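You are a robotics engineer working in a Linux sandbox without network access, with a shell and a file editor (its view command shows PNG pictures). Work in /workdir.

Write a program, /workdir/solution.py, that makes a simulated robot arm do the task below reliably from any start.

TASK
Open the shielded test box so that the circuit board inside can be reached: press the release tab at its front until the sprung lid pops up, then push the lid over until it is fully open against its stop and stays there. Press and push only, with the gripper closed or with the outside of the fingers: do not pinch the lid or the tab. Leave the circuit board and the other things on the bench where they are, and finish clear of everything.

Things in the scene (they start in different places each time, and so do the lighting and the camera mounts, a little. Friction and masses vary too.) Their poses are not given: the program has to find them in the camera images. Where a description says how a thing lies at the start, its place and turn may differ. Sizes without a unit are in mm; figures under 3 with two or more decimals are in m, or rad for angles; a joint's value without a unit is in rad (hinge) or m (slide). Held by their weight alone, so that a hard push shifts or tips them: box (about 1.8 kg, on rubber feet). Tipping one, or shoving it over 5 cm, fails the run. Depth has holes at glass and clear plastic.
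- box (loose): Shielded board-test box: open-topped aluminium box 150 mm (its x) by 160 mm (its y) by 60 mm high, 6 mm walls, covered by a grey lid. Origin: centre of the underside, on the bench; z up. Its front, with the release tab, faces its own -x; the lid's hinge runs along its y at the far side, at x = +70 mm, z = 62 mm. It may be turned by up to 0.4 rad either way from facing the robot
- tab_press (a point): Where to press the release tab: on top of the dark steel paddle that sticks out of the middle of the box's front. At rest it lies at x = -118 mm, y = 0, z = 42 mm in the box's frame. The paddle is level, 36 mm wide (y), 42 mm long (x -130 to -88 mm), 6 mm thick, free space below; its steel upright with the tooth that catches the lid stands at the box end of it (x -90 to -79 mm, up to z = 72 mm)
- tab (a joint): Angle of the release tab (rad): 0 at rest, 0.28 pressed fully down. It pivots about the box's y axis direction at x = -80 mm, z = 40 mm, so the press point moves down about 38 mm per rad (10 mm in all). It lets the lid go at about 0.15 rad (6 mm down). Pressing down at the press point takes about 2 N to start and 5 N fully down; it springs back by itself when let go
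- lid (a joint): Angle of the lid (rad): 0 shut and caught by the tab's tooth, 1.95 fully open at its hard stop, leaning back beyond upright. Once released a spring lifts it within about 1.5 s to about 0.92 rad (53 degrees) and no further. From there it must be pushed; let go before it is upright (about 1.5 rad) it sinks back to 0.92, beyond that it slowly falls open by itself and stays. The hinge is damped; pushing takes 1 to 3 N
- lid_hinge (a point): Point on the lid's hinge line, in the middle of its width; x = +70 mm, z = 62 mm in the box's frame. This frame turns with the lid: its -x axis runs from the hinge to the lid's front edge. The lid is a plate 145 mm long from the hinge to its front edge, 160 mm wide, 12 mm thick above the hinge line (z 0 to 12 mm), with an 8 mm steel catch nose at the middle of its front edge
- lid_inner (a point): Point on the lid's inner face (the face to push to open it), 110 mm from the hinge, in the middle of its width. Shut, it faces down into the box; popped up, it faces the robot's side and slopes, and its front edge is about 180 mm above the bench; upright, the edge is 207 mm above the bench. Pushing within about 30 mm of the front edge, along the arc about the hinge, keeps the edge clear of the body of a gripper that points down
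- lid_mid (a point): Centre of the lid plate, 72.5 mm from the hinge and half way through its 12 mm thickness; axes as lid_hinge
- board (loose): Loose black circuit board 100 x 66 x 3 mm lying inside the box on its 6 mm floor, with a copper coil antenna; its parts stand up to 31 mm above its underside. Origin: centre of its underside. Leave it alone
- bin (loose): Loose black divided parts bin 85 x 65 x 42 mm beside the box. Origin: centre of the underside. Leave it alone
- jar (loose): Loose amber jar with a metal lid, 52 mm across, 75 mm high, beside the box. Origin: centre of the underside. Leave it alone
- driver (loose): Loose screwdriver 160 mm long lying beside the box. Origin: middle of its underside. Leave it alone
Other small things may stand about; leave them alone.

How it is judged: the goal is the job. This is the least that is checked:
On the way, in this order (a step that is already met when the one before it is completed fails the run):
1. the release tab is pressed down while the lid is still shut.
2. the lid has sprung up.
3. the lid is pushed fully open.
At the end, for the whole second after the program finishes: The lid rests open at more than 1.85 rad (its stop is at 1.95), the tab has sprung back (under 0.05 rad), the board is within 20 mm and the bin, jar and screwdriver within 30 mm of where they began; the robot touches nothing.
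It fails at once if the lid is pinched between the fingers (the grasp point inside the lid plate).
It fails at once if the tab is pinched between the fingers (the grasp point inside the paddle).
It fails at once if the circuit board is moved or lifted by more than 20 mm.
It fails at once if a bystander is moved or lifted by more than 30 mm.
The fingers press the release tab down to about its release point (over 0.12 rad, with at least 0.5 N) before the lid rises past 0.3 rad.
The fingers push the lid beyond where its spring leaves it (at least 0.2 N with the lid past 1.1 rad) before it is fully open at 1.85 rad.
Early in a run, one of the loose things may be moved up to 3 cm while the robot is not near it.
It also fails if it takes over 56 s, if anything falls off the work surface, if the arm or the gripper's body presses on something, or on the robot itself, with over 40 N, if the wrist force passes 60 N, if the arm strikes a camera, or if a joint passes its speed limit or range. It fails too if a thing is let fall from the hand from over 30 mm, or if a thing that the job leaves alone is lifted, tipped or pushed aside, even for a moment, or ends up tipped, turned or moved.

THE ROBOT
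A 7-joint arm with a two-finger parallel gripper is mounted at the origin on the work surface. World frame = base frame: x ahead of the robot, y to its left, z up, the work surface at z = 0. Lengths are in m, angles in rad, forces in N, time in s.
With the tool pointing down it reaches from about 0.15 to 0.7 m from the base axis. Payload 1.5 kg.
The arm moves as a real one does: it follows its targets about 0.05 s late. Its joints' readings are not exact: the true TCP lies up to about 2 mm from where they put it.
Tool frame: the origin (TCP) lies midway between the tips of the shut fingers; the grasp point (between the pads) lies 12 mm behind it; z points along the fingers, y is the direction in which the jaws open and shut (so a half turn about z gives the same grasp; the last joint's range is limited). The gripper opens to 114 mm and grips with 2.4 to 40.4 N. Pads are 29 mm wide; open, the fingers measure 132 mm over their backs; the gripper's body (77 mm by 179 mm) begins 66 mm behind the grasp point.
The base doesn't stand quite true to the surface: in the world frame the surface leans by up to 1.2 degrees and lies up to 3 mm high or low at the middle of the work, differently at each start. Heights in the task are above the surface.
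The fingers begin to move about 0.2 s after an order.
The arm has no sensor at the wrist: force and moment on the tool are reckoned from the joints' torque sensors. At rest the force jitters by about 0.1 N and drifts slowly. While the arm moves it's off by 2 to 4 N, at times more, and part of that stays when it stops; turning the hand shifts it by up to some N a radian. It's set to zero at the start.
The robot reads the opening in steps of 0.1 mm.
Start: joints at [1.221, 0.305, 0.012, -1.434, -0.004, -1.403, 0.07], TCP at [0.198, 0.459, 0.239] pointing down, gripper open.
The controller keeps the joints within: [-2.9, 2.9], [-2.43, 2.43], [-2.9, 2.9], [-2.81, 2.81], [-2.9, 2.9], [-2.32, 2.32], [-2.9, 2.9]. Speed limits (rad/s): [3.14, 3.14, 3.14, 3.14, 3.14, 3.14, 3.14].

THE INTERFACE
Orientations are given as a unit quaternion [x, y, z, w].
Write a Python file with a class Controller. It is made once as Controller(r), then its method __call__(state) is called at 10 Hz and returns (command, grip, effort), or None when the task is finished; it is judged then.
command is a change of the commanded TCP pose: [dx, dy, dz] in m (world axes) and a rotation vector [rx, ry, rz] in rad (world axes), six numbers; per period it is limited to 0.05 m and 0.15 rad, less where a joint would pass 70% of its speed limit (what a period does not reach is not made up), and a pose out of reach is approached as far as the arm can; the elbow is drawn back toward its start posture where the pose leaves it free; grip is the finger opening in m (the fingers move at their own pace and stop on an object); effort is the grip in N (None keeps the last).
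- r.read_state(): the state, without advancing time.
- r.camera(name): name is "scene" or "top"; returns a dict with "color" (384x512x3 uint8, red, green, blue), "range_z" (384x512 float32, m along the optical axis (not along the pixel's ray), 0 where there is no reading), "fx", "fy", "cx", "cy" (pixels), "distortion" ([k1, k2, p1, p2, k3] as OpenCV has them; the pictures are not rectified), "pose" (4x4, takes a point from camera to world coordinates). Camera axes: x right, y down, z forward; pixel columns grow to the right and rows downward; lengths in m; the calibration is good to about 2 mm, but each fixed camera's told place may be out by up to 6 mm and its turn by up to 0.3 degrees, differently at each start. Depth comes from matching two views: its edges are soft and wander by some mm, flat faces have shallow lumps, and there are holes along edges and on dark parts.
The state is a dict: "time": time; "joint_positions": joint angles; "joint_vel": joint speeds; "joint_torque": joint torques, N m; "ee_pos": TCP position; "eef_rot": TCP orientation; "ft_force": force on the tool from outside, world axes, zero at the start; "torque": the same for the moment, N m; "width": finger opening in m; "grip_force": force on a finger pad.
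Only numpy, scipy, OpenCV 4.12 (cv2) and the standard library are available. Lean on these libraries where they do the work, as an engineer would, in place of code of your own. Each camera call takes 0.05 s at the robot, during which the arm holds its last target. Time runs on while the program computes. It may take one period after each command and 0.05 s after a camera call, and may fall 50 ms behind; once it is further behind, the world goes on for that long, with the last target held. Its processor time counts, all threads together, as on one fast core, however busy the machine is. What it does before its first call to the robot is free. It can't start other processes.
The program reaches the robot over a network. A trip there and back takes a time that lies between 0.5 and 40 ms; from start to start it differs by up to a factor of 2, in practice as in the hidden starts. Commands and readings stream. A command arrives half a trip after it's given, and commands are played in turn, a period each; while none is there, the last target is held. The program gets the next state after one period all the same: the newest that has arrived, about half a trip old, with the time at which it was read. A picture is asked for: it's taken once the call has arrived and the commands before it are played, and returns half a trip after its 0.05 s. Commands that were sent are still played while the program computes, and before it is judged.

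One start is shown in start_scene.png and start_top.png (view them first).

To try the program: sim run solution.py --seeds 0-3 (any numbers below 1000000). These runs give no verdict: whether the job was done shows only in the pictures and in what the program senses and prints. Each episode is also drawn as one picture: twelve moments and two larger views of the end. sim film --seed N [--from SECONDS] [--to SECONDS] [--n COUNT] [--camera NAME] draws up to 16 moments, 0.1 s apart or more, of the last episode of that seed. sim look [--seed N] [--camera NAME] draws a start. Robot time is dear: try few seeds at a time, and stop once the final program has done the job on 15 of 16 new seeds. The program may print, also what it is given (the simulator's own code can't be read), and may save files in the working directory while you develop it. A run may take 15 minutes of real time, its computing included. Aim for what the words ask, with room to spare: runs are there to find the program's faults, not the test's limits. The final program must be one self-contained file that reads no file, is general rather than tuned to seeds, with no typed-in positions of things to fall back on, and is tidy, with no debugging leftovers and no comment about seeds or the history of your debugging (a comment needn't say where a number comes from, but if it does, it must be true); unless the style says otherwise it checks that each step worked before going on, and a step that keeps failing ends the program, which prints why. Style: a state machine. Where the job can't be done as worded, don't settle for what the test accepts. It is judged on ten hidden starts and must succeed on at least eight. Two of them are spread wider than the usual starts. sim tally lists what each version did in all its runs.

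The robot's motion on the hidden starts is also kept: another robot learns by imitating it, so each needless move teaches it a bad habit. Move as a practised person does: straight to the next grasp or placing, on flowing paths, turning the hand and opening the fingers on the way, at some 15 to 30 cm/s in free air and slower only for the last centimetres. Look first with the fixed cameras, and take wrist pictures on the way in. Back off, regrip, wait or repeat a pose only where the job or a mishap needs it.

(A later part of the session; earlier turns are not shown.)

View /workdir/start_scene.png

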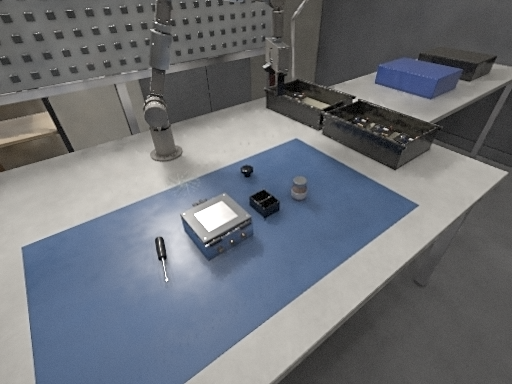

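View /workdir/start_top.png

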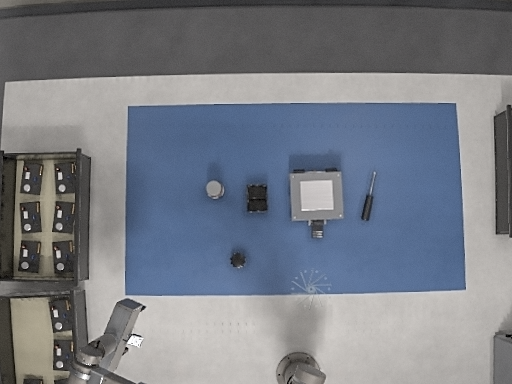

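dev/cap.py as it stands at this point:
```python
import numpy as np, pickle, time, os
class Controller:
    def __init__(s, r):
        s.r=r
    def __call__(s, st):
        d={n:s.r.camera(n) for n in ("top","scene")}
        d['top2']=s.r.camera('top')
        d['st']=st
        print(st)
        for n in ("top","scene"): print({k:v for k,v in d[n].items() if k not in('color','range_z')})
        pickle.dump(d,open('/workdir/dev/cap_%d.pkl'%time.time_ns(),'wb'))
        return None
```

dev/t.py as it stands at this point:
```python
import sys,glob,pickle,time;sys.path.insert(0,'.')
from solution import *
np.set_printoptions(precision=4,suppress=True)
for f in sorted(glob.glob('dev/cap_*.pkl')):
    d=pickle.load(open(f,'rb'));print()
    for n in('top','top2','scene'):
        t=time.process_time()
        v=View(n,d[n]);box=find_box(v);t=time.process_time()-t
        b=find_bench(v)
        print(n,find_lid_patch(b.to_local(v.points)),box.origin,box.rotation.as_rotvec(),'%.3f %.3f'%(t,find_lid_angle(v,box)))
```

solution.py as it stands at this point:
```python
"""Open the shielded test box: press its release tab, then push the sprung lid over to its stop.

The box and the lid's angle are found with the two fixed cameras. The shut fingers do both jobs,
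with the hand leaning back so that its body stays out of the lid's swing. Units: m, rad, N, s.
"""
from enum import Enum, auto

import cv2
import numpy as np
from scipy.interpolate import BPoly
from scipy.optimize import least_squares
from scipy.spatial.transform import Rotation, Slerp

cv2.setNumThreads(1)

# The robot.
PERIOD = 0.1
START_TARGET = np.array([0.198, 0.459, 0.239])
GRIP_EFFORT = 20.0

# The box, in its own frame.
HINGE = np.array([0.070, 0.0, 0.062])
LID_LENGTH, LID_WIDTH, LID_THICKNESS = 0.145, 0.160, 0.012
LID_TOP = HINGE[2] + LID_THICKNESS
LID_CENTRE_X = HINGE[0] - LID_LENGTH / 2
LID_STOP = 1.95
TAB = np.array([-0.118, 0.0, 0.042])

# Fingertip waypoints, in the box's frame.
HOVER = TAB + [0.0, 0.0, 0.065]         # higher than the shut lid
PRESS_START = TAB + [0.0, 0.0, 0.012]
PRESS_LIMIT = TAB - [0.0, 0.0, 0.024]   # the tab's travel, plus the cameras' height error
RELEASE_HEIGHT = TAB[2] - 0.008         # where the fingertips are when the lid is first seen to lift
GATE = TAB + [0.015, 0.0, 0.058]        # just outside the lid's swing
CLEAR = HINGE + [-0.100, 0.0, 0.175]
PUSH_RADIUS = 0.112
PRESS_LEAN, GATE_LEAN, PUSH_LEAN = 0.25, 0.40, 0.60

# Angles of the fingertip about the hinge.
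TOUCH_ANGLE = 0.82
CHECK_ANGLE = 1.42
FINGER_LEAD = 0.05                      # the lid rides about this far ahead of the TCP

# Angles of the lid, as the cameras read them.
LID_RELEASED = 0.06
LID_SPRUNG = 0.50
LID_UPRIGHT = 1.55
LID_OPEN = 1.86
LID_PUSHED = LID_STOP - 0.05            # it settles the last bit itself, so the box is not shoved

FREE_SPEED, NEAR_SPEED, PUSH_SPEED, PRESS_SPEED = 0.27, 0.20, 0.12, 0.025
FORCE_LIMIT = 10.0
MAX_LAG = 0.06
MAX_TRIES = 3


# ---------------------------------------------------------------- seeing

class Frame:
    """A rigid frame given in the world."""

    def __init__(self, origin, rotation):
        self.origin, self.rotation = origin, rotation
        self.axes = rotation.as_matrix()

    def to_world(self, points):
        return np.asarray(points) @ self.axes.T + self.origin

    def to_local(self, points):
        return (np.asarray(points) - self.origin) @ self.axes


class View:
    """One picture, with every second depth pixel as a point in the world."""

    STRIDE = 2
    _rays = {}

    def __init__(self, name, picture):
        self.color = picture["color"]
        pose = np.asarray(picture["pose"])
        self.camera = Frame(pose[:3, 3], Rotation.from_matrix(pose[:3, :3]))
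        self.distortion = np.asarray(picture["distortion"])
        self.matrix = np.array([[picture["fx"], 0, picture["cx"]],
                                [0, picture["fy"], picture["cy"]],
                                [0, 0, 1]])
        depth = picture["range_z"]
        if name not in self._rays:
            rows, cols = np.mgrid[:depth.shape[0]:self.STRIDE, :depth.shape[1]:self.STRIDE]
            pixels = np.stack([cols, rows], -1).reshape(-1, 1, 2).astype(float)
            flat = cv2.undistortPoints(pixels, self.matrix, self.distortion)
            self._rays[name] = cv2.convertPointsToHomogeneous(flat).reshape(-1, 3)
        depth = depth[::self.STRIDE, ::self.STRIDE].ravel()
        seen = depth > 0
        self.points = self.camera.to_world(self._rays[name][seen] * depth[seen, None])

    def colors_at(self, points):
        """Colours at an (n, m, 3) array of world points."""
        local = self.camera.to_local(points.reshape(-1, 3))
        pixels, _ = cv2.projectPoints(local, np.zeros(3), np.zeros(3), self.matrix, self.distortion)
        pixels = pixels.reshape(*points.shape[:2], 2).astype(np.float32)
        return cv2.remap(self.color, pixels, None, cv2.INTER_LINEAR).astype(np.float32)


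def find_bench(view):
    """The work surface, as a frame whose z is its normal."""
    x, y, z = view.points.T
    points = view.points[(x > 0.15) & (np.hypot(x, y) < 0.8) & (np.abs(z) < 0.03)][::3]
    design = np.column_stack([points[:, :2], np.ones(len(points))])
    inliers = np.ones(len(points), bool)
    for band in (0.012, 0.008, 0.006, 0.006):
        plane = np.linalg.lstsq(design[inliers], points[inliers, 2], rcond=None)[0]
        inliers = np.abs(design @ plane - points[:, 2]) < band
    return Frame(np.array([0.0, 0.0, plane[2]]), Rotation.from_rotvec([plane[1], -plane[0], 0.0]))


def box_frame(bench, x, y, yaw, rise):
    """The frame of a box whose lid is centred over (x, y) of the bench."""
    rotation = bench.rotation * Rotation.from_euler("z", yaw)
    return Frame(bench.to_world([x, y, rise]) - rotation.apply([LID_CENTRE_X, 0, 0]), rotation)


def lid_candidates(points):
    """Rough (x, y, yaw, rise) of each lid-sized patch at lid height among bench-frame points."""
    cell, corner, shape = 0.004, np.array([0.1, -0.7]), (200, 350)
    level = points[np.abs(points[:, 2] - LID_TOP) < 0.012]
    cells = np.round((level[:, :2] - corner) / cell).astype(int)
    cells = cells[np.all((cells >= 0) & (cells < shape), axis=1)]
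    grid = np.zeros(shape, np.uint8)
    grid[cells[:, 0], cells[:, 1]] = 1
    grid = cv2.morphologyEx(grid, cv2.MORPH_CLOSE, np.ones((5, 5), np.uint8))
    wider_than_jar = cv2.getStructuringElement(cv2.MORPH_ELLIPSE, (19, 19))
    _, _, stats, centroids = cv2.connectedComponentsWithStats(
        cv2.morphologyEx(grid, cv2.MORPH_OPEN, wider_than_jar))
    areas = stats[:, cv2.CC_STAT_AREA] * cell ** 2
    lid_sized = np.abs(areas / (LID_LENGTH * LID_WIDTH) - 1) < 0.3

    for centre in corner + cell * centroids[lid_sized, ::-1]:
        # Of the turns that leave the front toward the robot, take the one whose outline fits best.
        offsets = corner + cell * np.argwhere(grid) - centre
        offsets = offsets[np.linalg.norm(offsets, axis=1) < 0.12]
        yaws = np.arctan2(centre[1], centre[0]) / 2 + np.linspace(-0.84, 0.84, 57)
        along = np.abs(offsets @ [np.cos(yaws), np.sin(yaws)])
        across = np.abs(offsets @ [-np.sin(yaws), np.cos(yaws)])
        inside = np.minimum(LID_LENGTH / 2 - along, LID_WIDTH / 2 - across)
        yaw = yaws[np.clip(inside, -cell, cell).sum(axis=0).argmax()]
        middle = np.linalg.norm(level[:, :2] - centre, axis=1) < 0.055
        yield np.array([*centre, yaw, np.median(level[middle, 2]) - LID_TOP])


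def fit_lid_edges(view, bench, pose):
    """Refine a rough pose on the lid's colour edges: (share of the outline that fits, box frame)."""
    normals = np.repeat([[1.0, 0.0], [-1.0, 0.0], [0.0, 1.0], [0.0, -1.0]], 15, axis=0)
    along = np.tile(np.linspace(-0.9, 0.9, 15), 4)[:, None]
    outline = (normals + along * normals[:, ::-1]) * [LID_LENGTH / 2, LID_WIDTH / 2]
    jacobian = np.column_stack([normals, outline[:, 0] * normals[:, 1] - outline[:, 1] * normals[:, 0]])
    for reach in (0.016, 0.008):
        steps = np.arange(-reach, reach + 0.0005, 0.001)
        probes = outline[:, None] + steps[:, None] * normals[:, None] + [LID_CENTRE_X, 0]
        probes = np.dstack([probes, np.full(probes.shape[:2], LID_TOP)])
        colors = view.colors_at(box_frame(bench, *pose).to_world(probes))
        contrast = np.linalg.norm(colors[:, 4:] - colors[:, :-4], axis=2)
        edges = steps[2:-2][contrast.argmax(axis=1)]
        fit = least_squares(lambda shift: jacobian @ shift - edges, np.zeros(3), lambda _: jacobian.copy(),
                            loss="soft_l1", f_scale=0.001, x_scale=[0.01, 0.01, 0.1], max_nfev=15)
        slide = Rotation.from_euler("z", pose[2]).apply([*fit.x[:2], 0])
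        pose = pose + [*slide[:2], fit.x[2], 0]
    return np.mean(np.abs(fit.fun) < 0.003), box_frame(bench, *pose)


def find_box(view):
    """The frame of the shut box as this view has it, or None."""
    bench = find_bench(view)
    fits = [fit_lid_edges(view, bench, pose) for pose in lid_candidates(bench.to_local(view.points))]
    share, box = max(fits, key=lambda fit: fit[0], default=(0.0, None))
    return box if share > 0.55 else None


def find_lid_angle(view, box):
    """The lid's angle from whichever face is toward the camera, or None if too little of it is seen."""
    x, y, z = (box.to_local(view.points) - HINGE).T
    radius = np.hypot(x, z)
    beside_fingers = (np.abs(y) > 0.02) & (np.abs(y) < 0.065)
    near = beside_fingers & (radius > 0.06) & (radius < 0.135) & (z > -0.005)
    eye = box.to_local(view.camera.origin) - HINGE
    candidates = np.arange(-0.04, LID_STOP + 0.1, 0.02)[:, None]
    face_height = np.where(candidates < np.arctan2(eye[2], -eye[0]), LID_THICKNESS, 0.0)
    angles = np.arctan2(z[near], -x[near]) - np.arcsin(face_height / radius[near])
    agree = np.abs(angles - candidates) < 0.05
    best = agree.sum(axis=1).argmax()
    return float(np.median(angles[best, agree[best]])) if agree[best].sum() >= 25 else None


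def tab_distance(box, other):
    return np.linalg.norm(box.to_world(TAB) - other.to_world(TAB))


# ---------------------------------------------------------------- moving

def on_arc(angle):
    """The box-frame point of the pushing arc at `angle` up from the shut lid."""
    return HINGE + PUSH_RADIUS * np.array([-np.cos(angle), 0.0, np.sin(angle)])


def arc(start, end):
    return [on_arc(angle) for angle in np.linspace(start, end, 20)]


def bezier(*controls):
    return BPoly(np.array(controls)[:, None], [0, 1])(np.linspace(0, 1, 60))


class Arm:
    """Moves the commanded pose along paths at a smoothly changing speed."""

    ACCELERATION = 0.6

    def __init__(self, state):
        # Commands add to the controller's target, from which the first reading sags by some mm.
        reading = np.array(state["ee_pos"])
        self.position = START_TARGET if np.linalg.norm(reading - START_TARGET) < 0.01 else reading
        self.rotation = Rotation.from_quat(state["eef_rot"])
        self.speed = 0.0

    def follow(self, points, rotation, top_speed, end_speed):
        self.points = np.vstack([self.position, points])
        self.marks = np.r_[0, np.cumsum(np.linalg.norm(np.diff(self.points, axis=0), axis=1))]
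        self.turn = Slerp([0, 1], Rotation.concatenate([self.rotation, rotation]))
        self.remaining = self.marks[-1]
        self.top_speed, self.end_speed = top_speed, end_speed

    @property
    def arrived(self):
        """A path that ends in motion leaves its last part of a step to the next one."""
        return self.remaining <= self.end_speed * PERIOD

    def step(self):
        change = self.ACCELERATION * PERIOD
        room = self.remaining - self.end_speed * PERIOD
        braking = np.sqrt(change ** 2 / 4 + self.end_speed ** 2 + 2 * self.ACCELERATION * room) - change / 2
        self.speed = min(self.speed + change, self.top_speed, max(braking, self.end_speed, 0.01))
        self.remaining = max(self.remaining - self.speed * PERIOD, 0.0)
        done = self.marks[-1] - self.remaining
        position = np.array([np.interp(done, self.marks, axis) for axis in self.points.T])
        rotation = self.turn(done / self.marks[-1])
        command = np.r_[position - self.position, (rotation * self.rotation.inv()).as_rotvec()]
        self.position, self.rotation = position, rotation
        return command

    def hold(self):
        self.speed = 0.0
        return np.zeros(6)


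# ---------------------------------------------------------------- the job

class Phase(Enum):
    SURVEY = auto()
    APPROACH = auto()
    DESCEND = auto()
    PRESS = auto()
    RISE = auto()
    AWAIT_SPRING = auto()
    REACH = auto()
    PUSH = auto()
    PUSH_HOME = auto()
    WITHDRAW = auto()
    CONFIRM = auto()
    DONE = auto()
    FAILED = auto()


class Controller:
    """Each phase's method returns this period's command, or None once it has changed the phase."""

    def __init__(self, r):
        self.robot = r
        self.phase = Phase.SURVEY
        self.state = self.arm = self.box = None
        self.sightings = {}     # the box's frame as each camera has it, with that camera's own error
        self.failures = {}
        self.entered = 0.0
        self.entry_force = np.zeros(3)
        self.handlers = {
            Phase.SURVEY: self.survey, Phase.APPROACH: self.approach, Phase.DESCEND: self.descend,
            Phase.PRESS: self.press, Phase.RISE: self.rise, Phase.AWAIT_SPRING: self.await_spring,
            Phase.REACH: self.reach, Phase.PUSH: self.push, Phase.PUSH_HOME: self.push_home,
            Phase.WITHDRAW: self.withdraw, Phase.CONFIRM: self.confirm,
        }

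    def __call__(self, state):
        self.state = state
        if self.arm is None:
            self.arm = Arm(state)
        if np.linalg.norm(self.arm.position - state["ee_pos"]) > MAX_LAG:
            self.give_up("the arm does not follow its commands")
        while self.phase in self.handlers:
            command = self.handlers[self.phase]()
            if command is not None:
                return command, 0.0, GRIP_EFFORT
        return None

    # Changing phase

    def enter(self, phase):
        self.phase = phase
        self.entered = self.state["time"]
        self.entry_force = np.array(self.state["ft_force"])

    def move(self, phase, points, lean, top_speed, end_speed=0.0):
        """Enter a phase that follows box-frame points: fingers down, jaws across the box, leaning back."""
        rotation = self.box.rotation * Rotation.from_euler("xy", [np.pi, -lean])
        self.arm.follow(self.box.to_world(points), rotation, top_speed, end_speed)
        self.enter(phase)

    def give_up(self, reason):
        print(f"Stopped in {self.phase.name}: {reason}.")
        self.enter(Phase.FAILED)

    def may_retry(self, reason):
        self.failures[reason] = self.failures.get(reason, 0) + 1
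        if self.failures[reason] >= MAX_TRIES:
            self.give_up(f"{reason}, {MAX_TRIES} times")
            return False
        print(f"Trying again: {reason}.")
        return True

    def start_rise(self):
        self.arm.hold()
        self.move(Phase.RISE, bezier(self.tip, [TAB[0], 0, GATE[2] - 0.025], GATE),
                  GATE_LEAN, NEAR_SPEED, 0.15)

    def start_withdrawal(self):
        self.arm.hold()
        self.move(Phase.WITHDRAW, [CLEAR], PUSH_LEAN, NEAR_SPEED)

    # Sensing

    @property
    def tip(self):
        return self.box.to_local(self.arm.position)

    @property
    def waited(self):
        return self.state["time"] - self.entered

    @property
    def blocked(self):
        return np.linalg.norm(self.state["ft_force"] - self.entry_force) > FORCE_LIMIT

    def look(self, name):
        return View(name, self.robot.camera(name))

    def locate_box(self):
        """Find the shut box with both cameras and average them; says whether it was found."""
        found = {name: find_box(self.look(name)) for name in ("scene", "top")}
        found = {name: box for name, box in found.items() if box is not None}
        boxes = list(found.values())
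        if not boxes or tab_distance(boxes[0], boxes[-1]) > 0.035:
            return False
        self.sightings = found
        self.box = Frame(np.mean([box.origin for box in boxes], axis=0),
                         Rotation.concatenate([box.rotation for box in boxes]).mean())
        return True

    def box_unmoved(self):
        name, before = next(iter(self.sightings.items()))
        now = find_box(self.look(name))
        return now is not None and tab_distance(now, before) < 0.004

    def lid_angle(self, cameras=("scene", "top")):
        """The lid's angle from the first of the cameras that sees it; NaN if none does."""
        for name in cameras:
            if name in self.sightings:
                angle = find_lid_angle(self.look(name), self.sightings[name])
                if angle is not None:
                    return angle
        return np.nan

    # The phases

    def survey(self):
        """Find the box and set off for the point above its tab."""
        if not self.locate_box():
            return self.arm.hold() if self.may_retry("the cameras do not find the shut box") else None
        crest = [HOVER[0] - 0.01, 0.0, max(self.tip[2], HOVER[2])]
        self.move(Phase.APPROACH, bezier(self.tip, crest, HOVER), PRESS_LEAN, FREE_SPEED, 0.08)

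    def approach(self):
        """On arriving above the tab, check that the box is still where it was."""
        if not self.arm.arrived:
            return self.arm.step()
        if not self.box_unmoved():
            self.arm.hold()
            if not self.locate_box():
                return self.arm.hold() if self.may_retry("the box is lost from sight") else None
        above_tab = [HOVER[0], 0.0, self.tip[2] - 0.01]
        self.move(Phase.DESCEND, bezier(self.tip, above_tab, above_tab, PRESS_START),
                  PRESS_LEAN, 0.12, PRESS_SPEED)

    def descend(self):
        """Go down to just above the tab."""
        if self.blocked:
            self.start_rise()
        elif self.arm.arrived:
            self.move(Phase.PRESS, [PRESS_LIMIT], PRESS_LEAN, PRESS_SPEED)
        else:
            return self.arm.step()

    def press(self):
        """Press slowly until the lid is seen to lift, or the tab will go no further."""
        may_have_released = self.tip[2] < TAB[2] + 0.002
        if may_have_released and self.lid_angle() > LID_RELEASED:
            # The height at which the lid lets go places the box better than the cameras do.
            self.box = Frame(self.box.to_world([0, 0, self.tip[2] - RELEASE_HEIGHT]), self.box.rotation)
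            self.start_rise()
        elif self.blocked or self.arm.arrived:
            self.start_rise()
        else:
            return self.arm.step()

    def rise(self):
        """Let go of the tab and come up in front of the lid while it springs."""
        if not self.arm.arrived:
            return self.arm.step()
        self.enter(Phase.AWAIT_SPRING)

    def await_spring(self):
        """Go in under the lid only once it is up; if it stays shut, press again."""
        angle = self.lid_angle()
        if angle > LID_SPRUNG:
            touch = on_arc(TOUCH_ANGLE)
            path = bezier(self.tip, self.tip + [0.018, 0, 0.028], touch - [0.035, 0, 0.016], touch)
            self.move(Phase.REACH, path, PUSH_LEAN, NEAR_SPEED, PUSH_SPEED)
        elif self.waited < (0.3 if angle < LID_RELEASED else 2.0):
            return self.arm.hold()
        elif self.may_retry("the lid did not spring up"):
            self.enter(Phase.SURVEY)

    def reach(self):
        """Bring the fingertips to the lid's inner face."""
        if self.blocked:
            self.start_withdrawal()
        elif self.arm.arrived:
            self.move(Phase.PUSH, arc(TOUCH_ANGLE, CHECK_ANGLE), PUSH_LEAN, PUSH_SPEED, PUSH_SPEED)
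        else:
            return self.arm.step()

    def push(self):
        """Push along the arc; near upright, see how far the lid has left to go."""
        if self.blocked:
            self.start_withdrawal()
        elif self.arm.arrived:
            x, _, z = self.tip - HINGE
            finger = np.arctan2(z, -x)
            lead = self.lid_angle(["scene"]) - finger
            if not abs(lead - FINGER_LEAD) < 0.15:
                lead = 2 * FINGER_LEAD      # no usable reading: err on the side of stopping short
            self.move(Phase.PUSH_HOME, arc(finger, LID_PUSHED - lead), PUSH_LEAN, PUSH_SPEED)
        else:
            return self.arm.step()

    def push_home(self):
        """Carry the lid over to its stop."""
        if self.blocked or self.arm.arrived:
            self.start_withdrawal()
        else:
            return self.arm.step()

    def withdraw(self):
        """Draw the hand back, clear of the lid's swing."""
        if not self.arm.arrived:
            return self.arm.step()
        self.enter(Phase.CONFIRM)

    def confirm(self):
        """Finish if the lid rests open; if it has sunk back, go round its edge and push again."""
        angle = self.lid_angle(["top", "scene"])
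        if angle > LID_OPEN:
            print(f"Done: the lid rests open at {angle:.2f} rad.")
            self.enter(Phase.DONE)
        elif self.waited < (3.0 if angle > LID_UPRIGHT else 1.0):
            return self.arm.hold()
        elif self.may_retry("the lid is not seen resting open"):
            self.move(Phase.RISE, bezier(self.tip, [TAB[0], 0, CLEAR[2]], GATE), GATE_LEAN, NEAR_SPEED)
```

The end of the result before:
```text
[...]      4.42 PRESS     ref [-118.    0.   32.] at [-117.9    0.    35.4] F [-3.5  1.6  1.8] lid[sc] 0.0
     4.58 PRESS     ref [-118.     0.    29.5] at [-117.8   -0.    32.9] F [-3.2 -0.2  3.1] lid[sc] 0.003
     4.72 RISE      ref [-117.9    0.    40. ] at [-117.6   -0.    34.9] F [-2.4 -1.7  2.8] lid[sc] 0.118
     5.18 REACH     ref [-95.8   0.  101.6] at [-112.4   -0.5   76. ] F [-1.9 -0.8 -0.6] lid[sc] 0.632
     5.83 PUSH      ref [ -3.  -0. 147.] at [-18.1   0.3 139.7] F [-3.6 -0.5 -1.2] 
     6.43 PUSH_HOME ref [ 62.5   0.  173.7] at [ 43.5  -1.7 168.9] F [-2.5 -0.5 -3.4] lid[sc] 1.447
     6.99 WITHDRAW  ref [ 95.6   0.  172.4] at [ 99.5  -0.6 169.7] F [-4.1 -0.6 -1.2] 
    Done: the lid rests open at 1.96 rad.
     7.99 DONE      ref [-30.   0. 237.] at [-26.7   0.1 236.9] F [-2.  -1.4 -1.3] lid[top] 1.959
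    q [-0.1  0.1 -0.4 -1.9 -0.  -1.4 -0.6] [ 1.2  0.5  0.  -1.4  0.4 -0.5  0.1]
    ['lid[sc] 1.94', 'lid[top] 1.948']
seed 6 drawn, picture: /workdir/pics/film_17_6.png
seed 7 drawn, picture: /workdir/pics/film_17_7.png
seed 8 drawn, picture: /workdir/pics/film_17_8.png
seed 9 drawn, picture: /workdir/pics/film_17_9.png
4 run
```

```bash
cd /workdir; sim run dev/cap.py --seeds 7-8 >/dev/null; cat > dev/t.py <<'E'
import sys,glob,pickle,time;sys.path.insert(0,'.')
from solution import *
np.set_printoptions(precision=4,suppress=True)
rows=[]
for f in sorted(glob.glob('dev/cap_*.pkl')):
    d=pickle.load(open(f,'rb'));row=[];print()
    for n in('top','scene'):
        v=View(n,d[n]);b=find_bench(v)
        for p in lid_candidates(b.to_local(v.points)):
            q,box=fit_lid_edges(v,b,p);print(n,p,'%.2f'%q,box.origin,box.rotation.as_rotvec()[2].round(3))
        gx,gy=np.meshgrid(np.linspace(-.15,.11,390),np.linspace(-.13,.13,390),indexing='ij')
        im=v.colors_at(box.to_world(np.dstack([gx,gy,0*gx+LID_TOP]))).astype(np.uint8)[...,::-1].copy()
        for c in((75,112),(315,330),(75,330),(315,112)): cv2.drawMarker(im,c,(0,0,255),0,24)
        row.append(im)
    rows.append(np.vstack(row))
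cv2.imwrite('dev/a.png',cv2.resize(np.hstack(rows[-2:]),None,fx=1.5,fy=1.5))
E
python3 dev/t.py
```

View /workdir/dev/a.png

```text

top [ 0.6044 -0.0286 -0.3536  0.0006] 0.98 [ 0.6081 -0.0296  0.0095] -0.391
scene [ 0.6024 -0.0341 -0.4183  0.0009] 0.97 [ 0.6046 -0.0335  0.0101] -0.395

top [0.5602 0.0339 0.2702 0.0029] 0.93 [0.5614 0.037  0.0036] 0.356
scene [0.5641 0.0246 0.3518 0.0015] 0.85 [ 0.5701  0.0252 -0.0013] 0.353

top [ 0.5927 -0.101   0.0656 -0.0006] 0.98 [ 0.59   -0.1019  0.0014] 0.066
scene [ 0.5869 -0.1     0.0356  0.0006] 0.95 [ 0.5922 -0.0984 -0.0032] 0.062

top [ 0.618  -0.0956 -0.3467  0.0014] 1.00 [ 0.6223 -0.0926  0.0081] -0.328
scene [ 0.6111 -0.0944 -0.3466 -0.0003] 0.98 [ 0.6147 -0.0918 -0.0045] -0.334

top [ 0.5112  0.1762 -0.1641  0.0018] 0.92 [ 0.5139  0.1762 -0.008 ] -0.171
scene [ 0.5103  0.1702 -0.1991  0.0013] 0.82 [0.5145 0.1732 0.0009] -0.171

top [ 0.5762  0.004  -0.3566  0.0001] 0.98 [0.5806 0.0018 0.0036] -0.338
scene [ 0.5808 -0.0021 -0.3618  0.0022] 0.98 [ 0.5854 -0.      0.0101] -0.337

top [ 0.539   0.1487  0.2246 -0.0012] 0.92 [0.5419 0.1494 0.008 ] 0.229
scene [0.5474 0.1487 0.2226 0.0016] 0.58 [ 0.5508  0.1456 -0.0023] 0.222

top [ 0.558   0.2016 -0.2467  0.0026] 0.87 [0.5615 0.2001 0.0041] -0.219
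scene [ 0.5595  0.2019 -0.2468  0.0015] 0.75 [0.5652 0.2027 0.0072] -0.218
```

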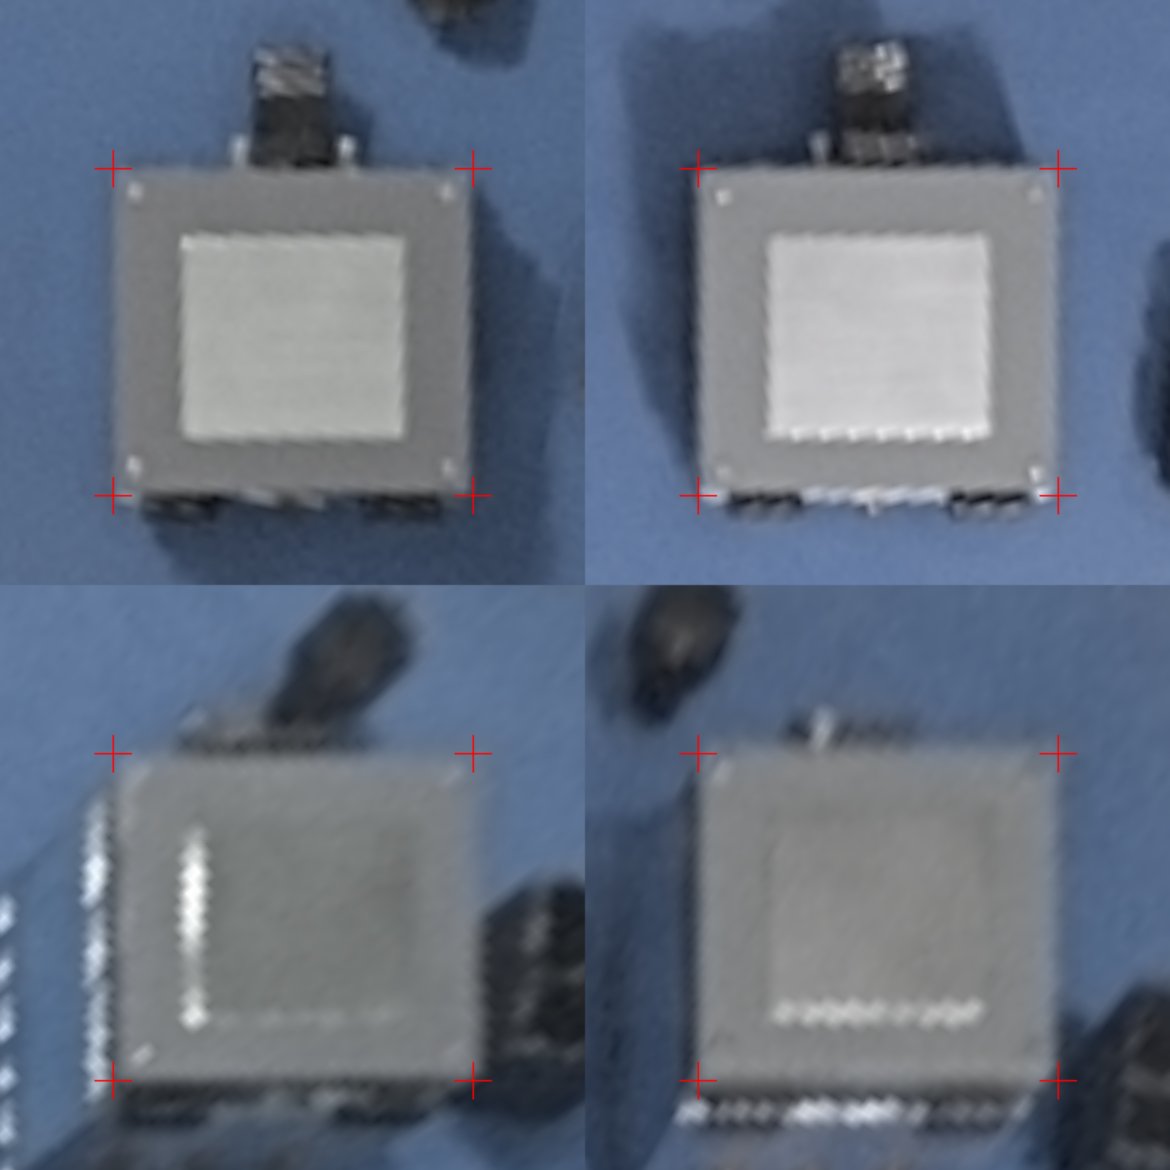

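```bash
cd /workdir; python3 - <<'E'
s=open('solution.py').read()
s=s.replace('''        contrast = np.linalg.norm(colors[:, 4:] - colors[:, :-4], axis=2)
        edges = steps[2:-2][contrast.argmax(axis=1)]
''','''        # The edge is where the lid's own colour is left fastest; saturating ignores glints beyond it.
        unlike_lid = np.tanh(np.linalg.norm(colors - colors[:, :1], axis=2) / 80)
        edges = steps[2:-2][(unlike_lid[:, 4:] - unlike_lid[:, :-4]).argmax(axis=1)]
''')
s=s.replace("np.abs(fit.fun) < 0.003), box","np.abs(fit.fun) < 0.004), box").replace("share > 0.55","share > 0.5").replace("for reach in (0.016, 0.008)","for reach in (0.016, 0.009)")
s=s.replace("tab_distance(now, before) < 0.004","tab_distance(now, before) < 0.005")
open('solution.py','w').write(s)
E
python3 dev/t.py
```

```text

top [ 0.6044 -0.0286 -0.3536  0.0006] 1.00 [ 0.6084 -0.0288  0.0095] -0.39
scene [ 0.6024 -0.0341 -0.4183  0.0009] 0.92 [ 0.604  -0.0327  0.0101] -0.393

top [0.5602 0.0339 0.2702 0.0029] 0.95 [0.5607 0.0373 0.0036] 0.357
scene [0.5641 0.0246 0.3518 0.0015] 0.78 [ 0.5684  0.0258 -0.0012] 0.354

top [ 0.5927 -0.101   0.0656 -0.0006] 0.92 [ 0.5907 -0.1019  0.0014] 0.068
scene [ 0.5869 -0.1     0.0356  0.0006] 0.95 [ 0.5921 -0.098  -0.0032] 0.065

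top [ 0.618  -0.0956 -0.3467  0.0014] 0.95 [ 0.6225 -0.0925  0.0081] -0.329
scene [ 0.6111 -0.0944 -0.3466 -0.0003] 1.00 [ 0.6142 -0.0913 -0.0045] -0.329

top [ 0.5112  0.1762 -0.1641  0.0018] 0.88 [ 0.5137  0.1769 -0.008 ] -0.171
scene [ 0.5103  0.1702 -0.1991  0.0013] 0.90 [0.5125 0.1743 0.001 ] -0.16

top [ 0.5762  0.004  -0.3566  0.0001] 0.97 [0.5805 0.0013 0.0036] -0.344
scene [ 0.5808 -0.0021 -0.3618  0.0022] 0.95 [0.5845 0.0001 0.0101] -0.339

top [ 0.539   0.1487  0.2246 -0.0012] 0.88 [0.5416 0.1492 0.008 ] 0.232
scene [0.5474 0.1487 0.2226 0.0016] 0.75 [ 0.5501  0.1465 -0.0023] 0.223

top [ 0.558   0.2016 -0.2467  0.0026] 0.97 [0.5614 0.2012 0.0042] -0.216
scene [ 0.5595  0.2019 -0.2468  0.0015] 0.92 [0.5643 0.2033 0.0073] -0.22
```

```bash
cd /workdir; sim run solution.py --seeds 100-107
```

```text
seed 100: ran (8.73 s)
  peaks (forces smoothed over 0.04 s; joint_speed as a share of its limit): {'wrist_N': 2.92, 'joint_speed': 0.21}
  printed:
    Done: the lid rests open at 1.93 rad.
seed 101: ran (8.38 s)
  peaks (forces smoothed over 0.04 s; joint_speed as a share of its limit): {'wrist_N': 3.25, 'joint_speed': 0.21}
  printed:
    Done: the lid rests open at 1.93 rad.
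seed 102: ran (8.52 s)
  peaks (forces smoothed over 0.04 s; joint_speed as a share of its limit): {'wrist_N': 3.3, 'joint_speed': 0.21}
  printed:
    Done: the lid rests open at 1.92 rad.
seed 103: ran (9.08 s)
  peaks (forces smoothed over 0.04 s; joint_speed as a share of its limit): {'wrist_N': 3.41, 'joint_speed': 0.33}
  printed:
    Done: the lid rests open at 1.95 rad.
seed 104: ran (8.47 s)
  peaks (forces smoothed over 0.04 s; joint_speed as a share of its limit): {'wrist_N': 3.09, 'joint_speed': 0.2}
  printed:
    Done: the lid rests open at 1.95 rad.
seed 105: ran (8.47 s)
  peaks (forces smoothed over 0.04 s; joint_speed as a share of its limit): {'wrist_N': 3.44, 'joint_speed': 0.21}
  printed:
    Done: the lid rests open at 1.93 rad.
seed 106: ran (9.33 s)
  peaks (forces smoothed over 0.04 s; joint_speed as a share of its limit): {'wrist_N': 3.28, 'joint_speed': 0.38}
  printed:
    Done: the lid rests open at 1.94 rad.
seed 107: ran (8.82 s)
  peaks (forces smoothed over 0.04 s; joint_speed as a share of its limit): {'wrist_N': 3.36, 'joint_speed': 0.24}
  printed:
    Done: the lid rests open at 1.91 rad.
seed 100 drawn, picture: /workdir/pics/film_27_100.png
seed 101 drawn, picture: /workdir/pics/film_27_101.png
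seed 102 drawn, picture: /workdir/pics/film_27_102.png
seed 103 drawn, picture: /workdir/pics/film_27_103.png
seed 104 drawn, picture: /workdir/pics/film_27_104.png
seed 105 drawn, picture: /workdir/pics/film_27_105.png
seed 106 drawn, picture: /workdir/pics/film_27_106.png
seed 107 drawn, picture: /workdir/pics/film_27_107.png
8 run
```

```bash
cd /workdir; sim run solution.py --seeds 108-115 | grep -v drawn; python3 - <<'E'
import cv2,glob,numpy as np
for k,rg in enumerate((range(100,108),range(108,116))):
    t=[]
    for s in rg:
        im=cv2.imread(glob.glob(f'pics/film_*_{s}.png')[0])
        a=cv2.resize(im[50:200,50:250],(440,330),interpolation=cv2.INTER_CUBIC)
        b=cv2.resize(im[775:1075,700:1100],(440,330))
        t.append(np.hstack([a,b]))
    cv2.imwrite(f'dev/s{k}.png',np.vstack([np.hstack(t[i:i+2]) for i in range(0,8,2)]))
E
sim tally
```

View /workdir/dev/s0.png

View /workdir/dev/s1.png

```text
seed 108: ran (8.43 s)
  peaks (forces smoothed over 0.04 s; joint_speed as a share of its limit): {'wrist_N': 3.78, 'joint_speed': 0.19}
  printed:
    Done: the lid rests open at 1.96 rad.
seed 109: ran (8.55 s)
  peaks (forces smoothed over 0.04 s; joint_speed as a share of its limit): {'wrist_N': 3.03, 'joint_speed': 0.18}
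  printed:
    Done: the lid rests open at 1.95 rad.
seed 110: ran (8.73 s)
  peaks (forces smoothed over 0.04 s; joint_speed as a share of its limit): {'wrist_N': 6.19, 'joint_speed': 0.2}
  printed:
    Done: the lid rests open at 1.95 rad.
seed 111: ran (9.33 s)
  peaks (forces smoothed over 0.04 s; joint_speed as a share of its limit): {'wrist_N': 3.27, 'joint_speed': 0.24}
  printed:
    Done: the lid rests open at 1.94 rad.
seed 112: ran (8.63 s)
  peaks (forces smoothed over 0.04 s; joint_speed as a share of its limit): {'wrist_N': 5.36, 'joint_speed': 0.18}
  printed:
    Done: the lid rests open at 1.94 rad.
seed 113: ran (9.32 s)
  peaks (forces smoothed over 0.04 s; joint_speed as a share of its limit): {'wrist_N': 3.0, 'joint_speed': 0.25}
  printed:
    Done: the lid rests open at 1.94 rad.
seed 114: ran (9.67 s)
  peaks (forces smoothed over 0.04 s; joint_speed as a share of its limit): {'wrist_N': 2.84, 'joint_speed': 0.29}
  printed:
    Done: the lid rests open at 1.94 rad.
seed 115: ran (8.68 s)
  peaks (forces smoothed over 0.04 s; joint_speed as a share of its limit): {'wrist_N': 3.39, 'joint_speed': 0.19}
  printed:
    Done: the lid rests open at 1.94 rad.
8 run
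version 1, dev/cap.py: 8 runs, on seeds 0-5,7-8; peak wrist force 1 N, highest fall 0 mm, largest shift of a thing to be left alone 0 mm
version 2, dev/run1.py: 1 runs, on seeds 0; peak wrist force 14 N, highest fall 0 mm, largest shift of a thing to be left alone 0 mm
version 3, dev/run1.py: 1 runs, on seeds 1; peak wrist force 4 N, highest fall 0 mm, largest shift of a thing to be left alone 0 mm
version 4, dev/run0.py: 3 runs, on seeds 2-4; peak wrist force 3 N, highest fall 0 mm, largest shift of a thing to be left alone 0 mm
version 5, dev/fault.py: 1 runs, on seeds 5; peak wrist force 7 N, highest fall 0 mm, largest shift of a thing to be left alone 0 mm
version 6, dev/fault.py: 1 runs, on seeds 5; peak wrist force 5 N, highest fall 0 mm, largest shift of a thing to be left alone 0 mm
version 7, dev/run0.py: 4 runs, on seeds 6-9; peak wrist force 4 N, highest fall 0 mm, largest shift of a thing to be left alone 0 mm
version 8, solution.py as it stands: 16 runs, on seeds 100-115; peak wrist force 6 N, highest fall 0 mm, largest shift of a thing to be left alone 0 mm
```

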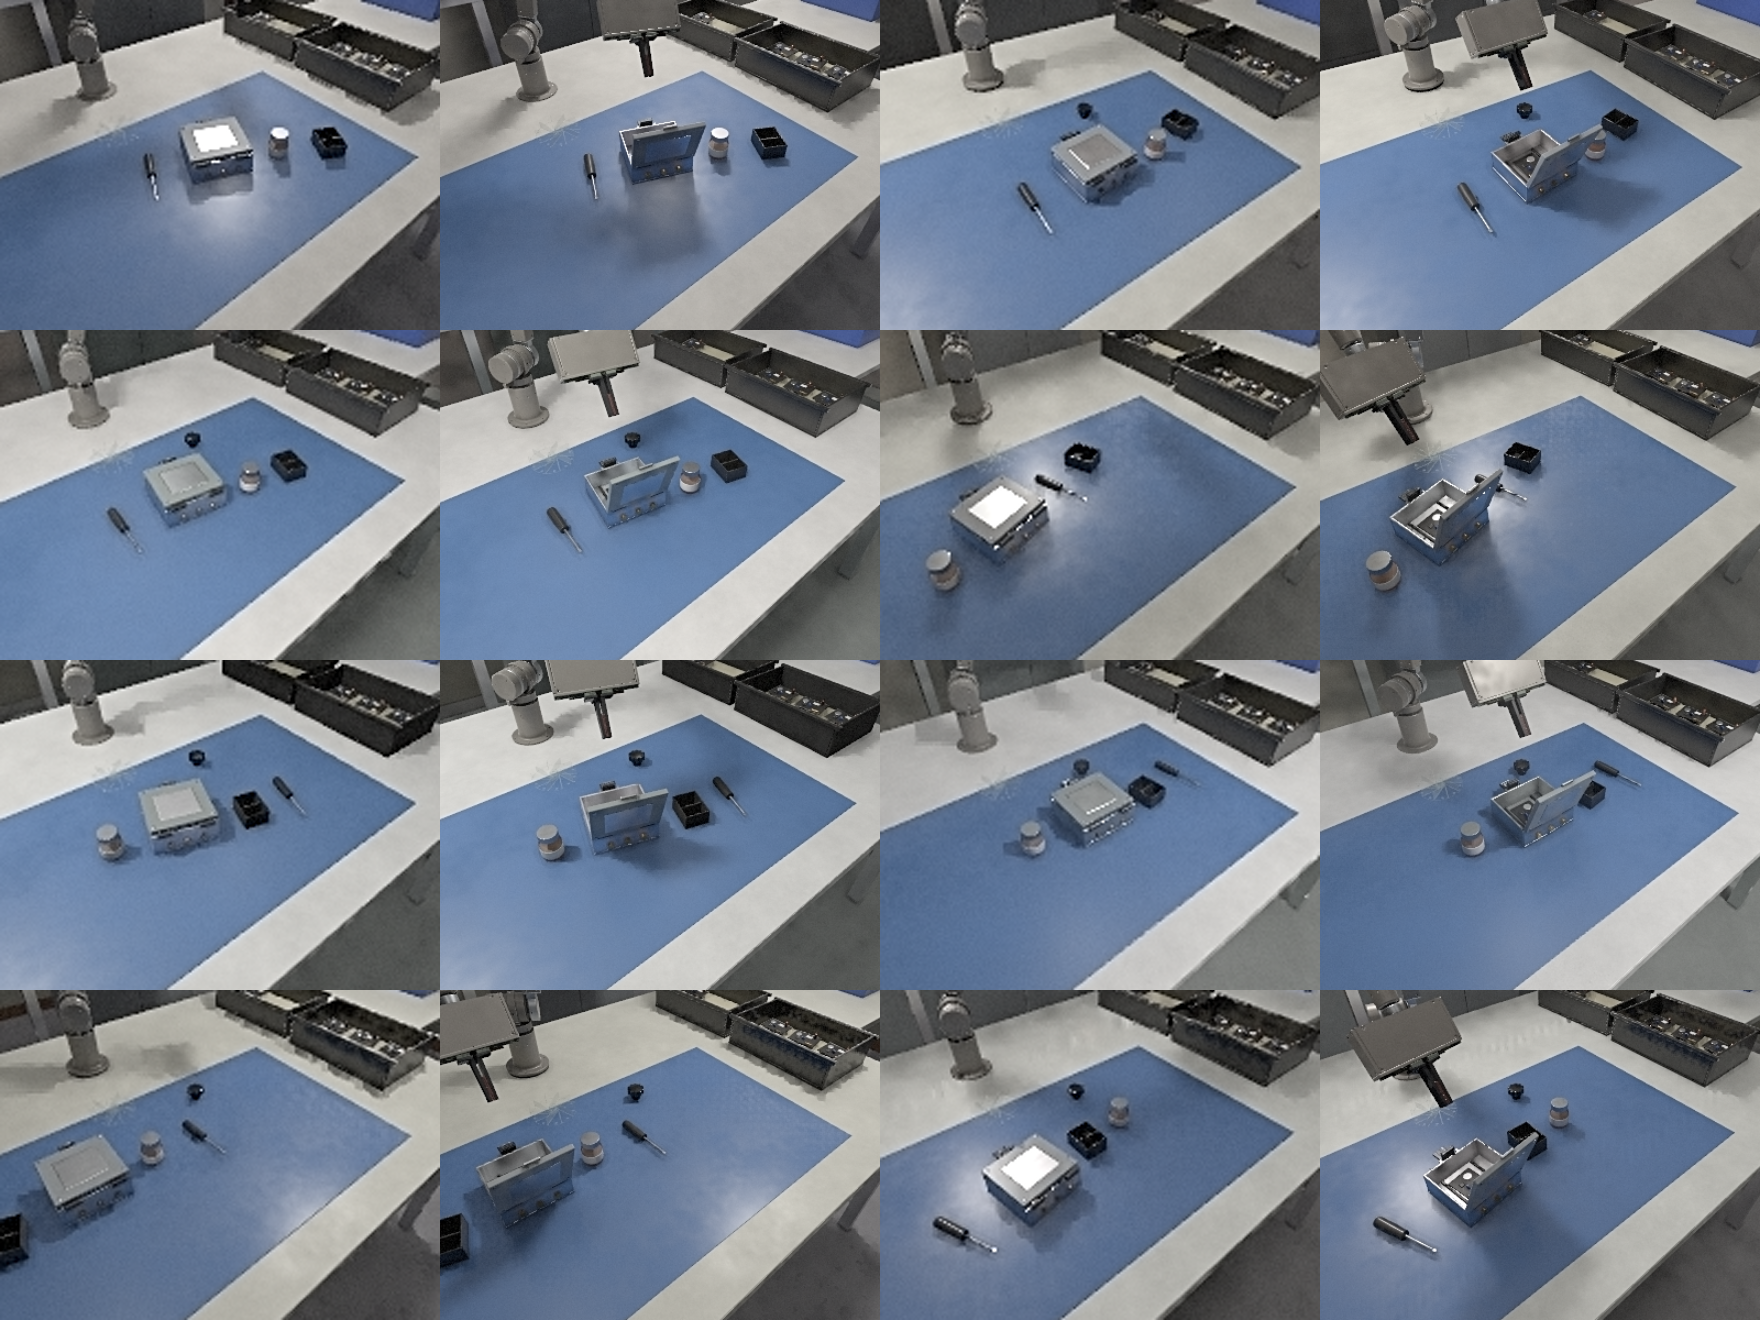

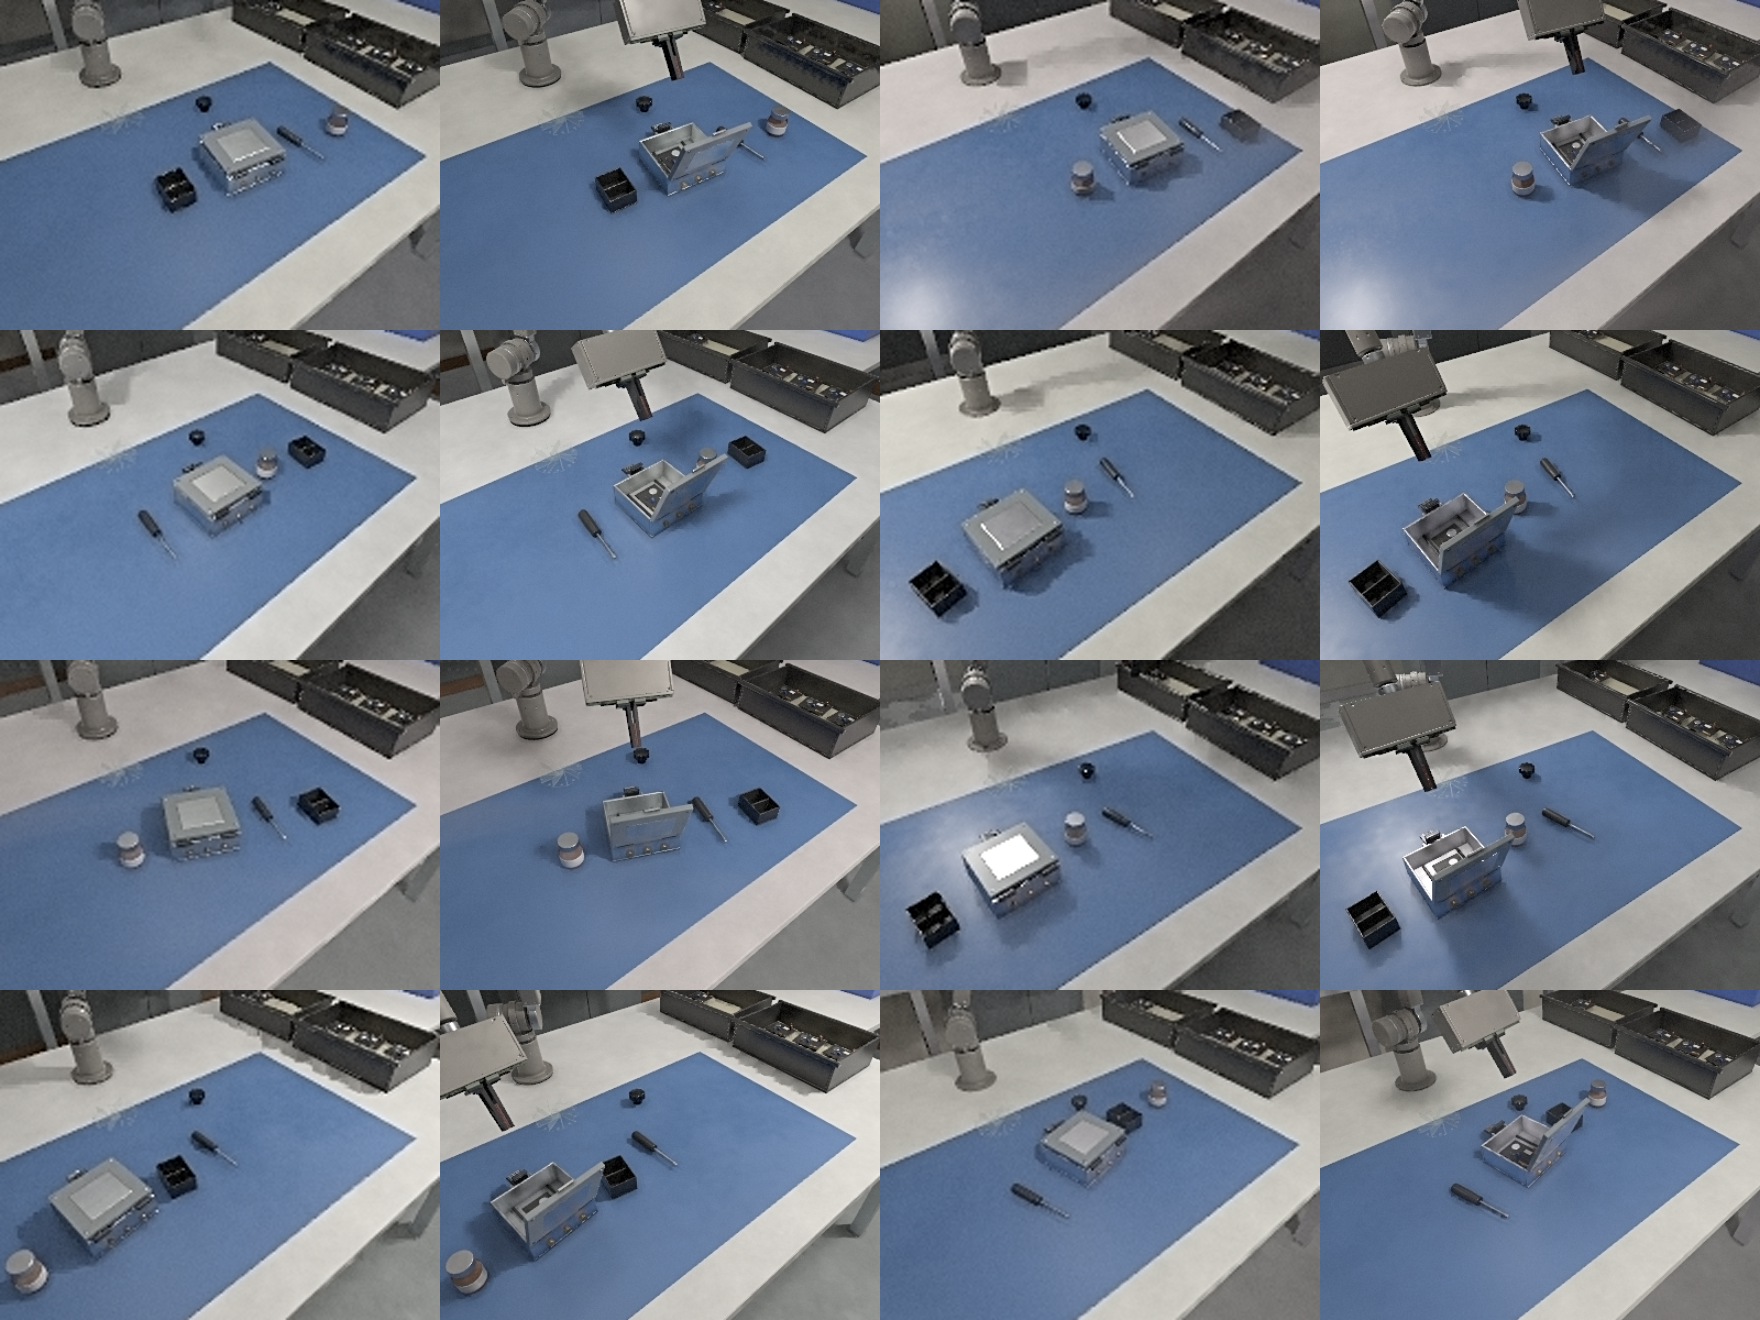

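```bash
cd /workdir; python3 - <<'E'
import cv2,glob,numpy as np
rows=[]
for s in (110,112):
    im=cv2.imread(glob.glob(f'pics/film_*_{s}.png')[0])
    t=[cv2.resize(im[225*(i//4)+65:225*(i//4)+155,300*(i%4)+105:300*(i%4)+195],(300,300),interpolation=cv2.INTER_CUBIC) for i in range(12)]
    rows+=[np.hstack(t[:6]),np.hstack(t[6:])]
cv2.imwrite('dev/a.png',np.vstack(rows))
E
grep -n "print\|open(" solution.py
```

View /workdir/dev/a.png

```text
318:        print(f"Stopped in {self.phase.name}: {reason}.")
326:        print(f"Trying again: {reason}.")
481:            print(f"Done: the lid rests open at {angle:.2f} rad.")
```

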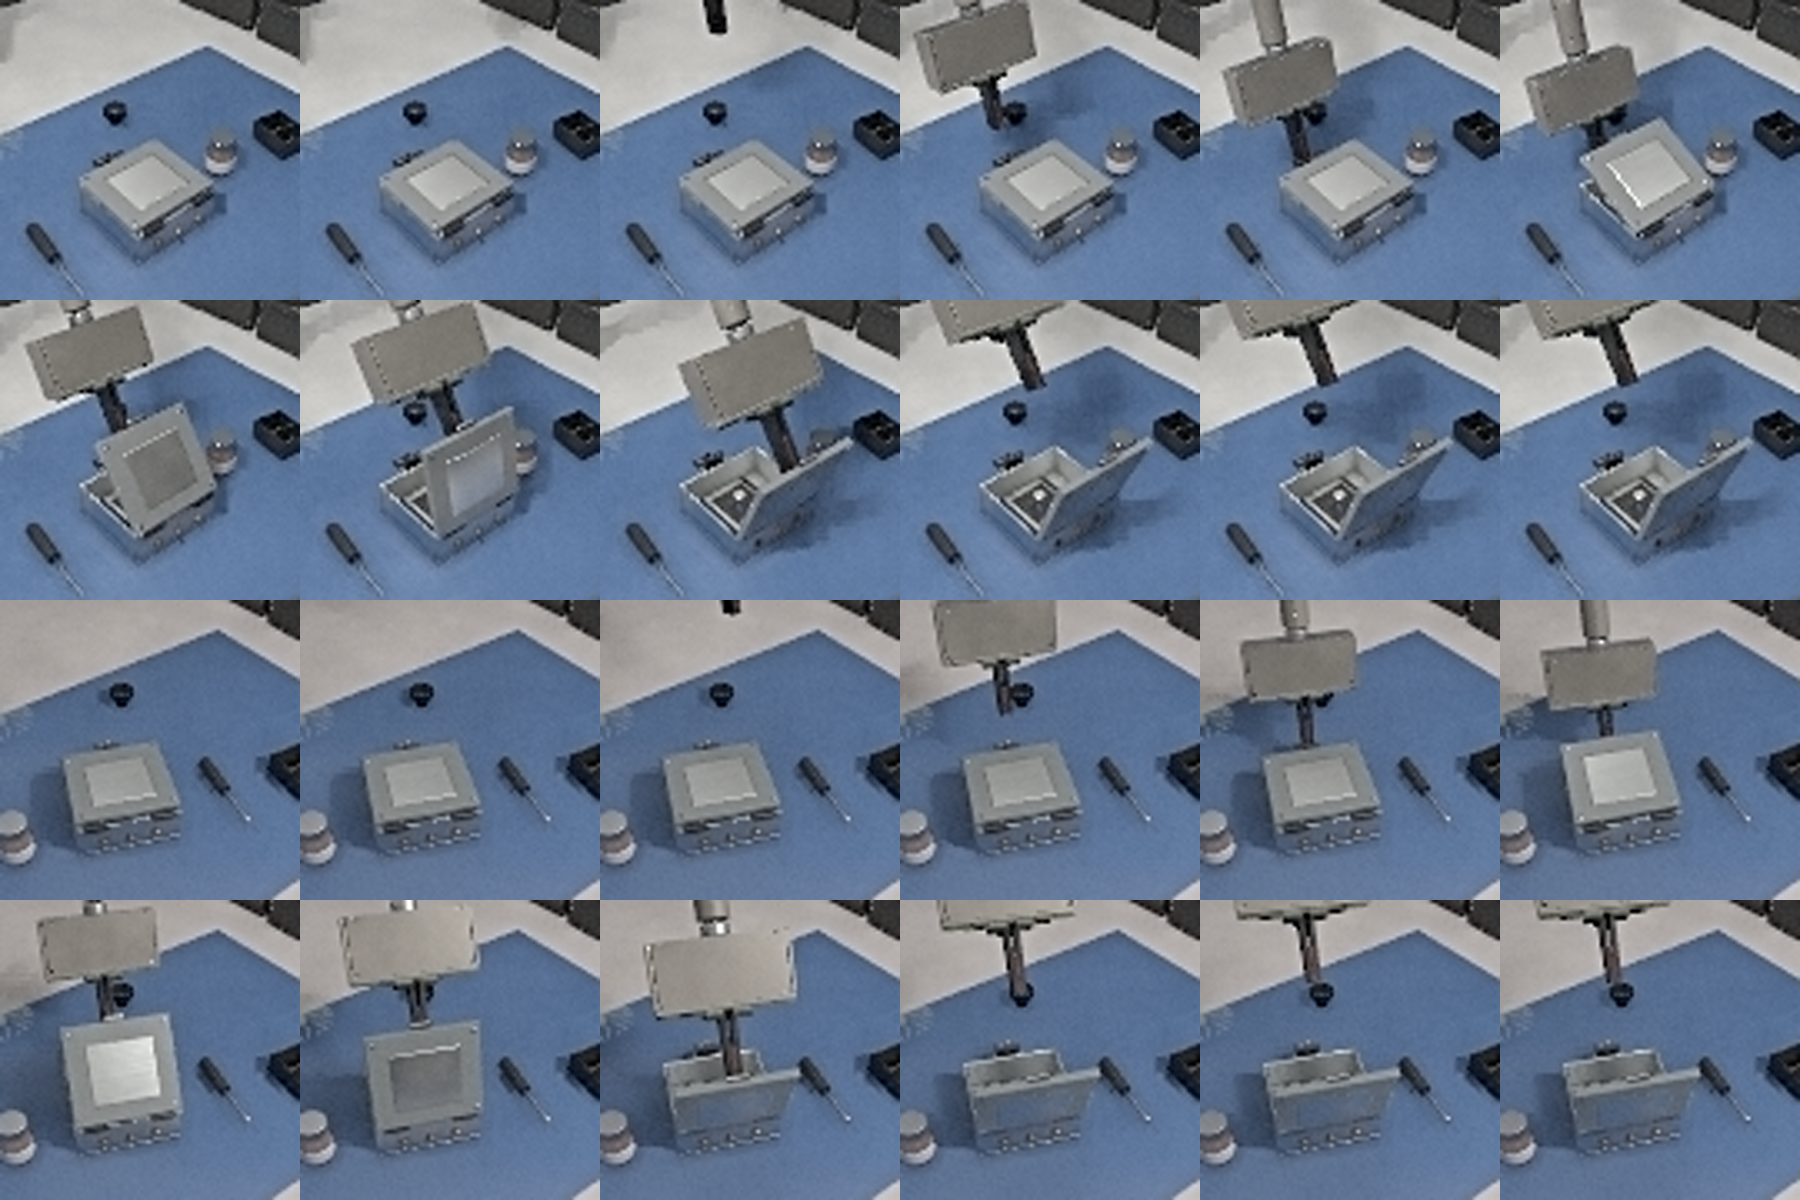

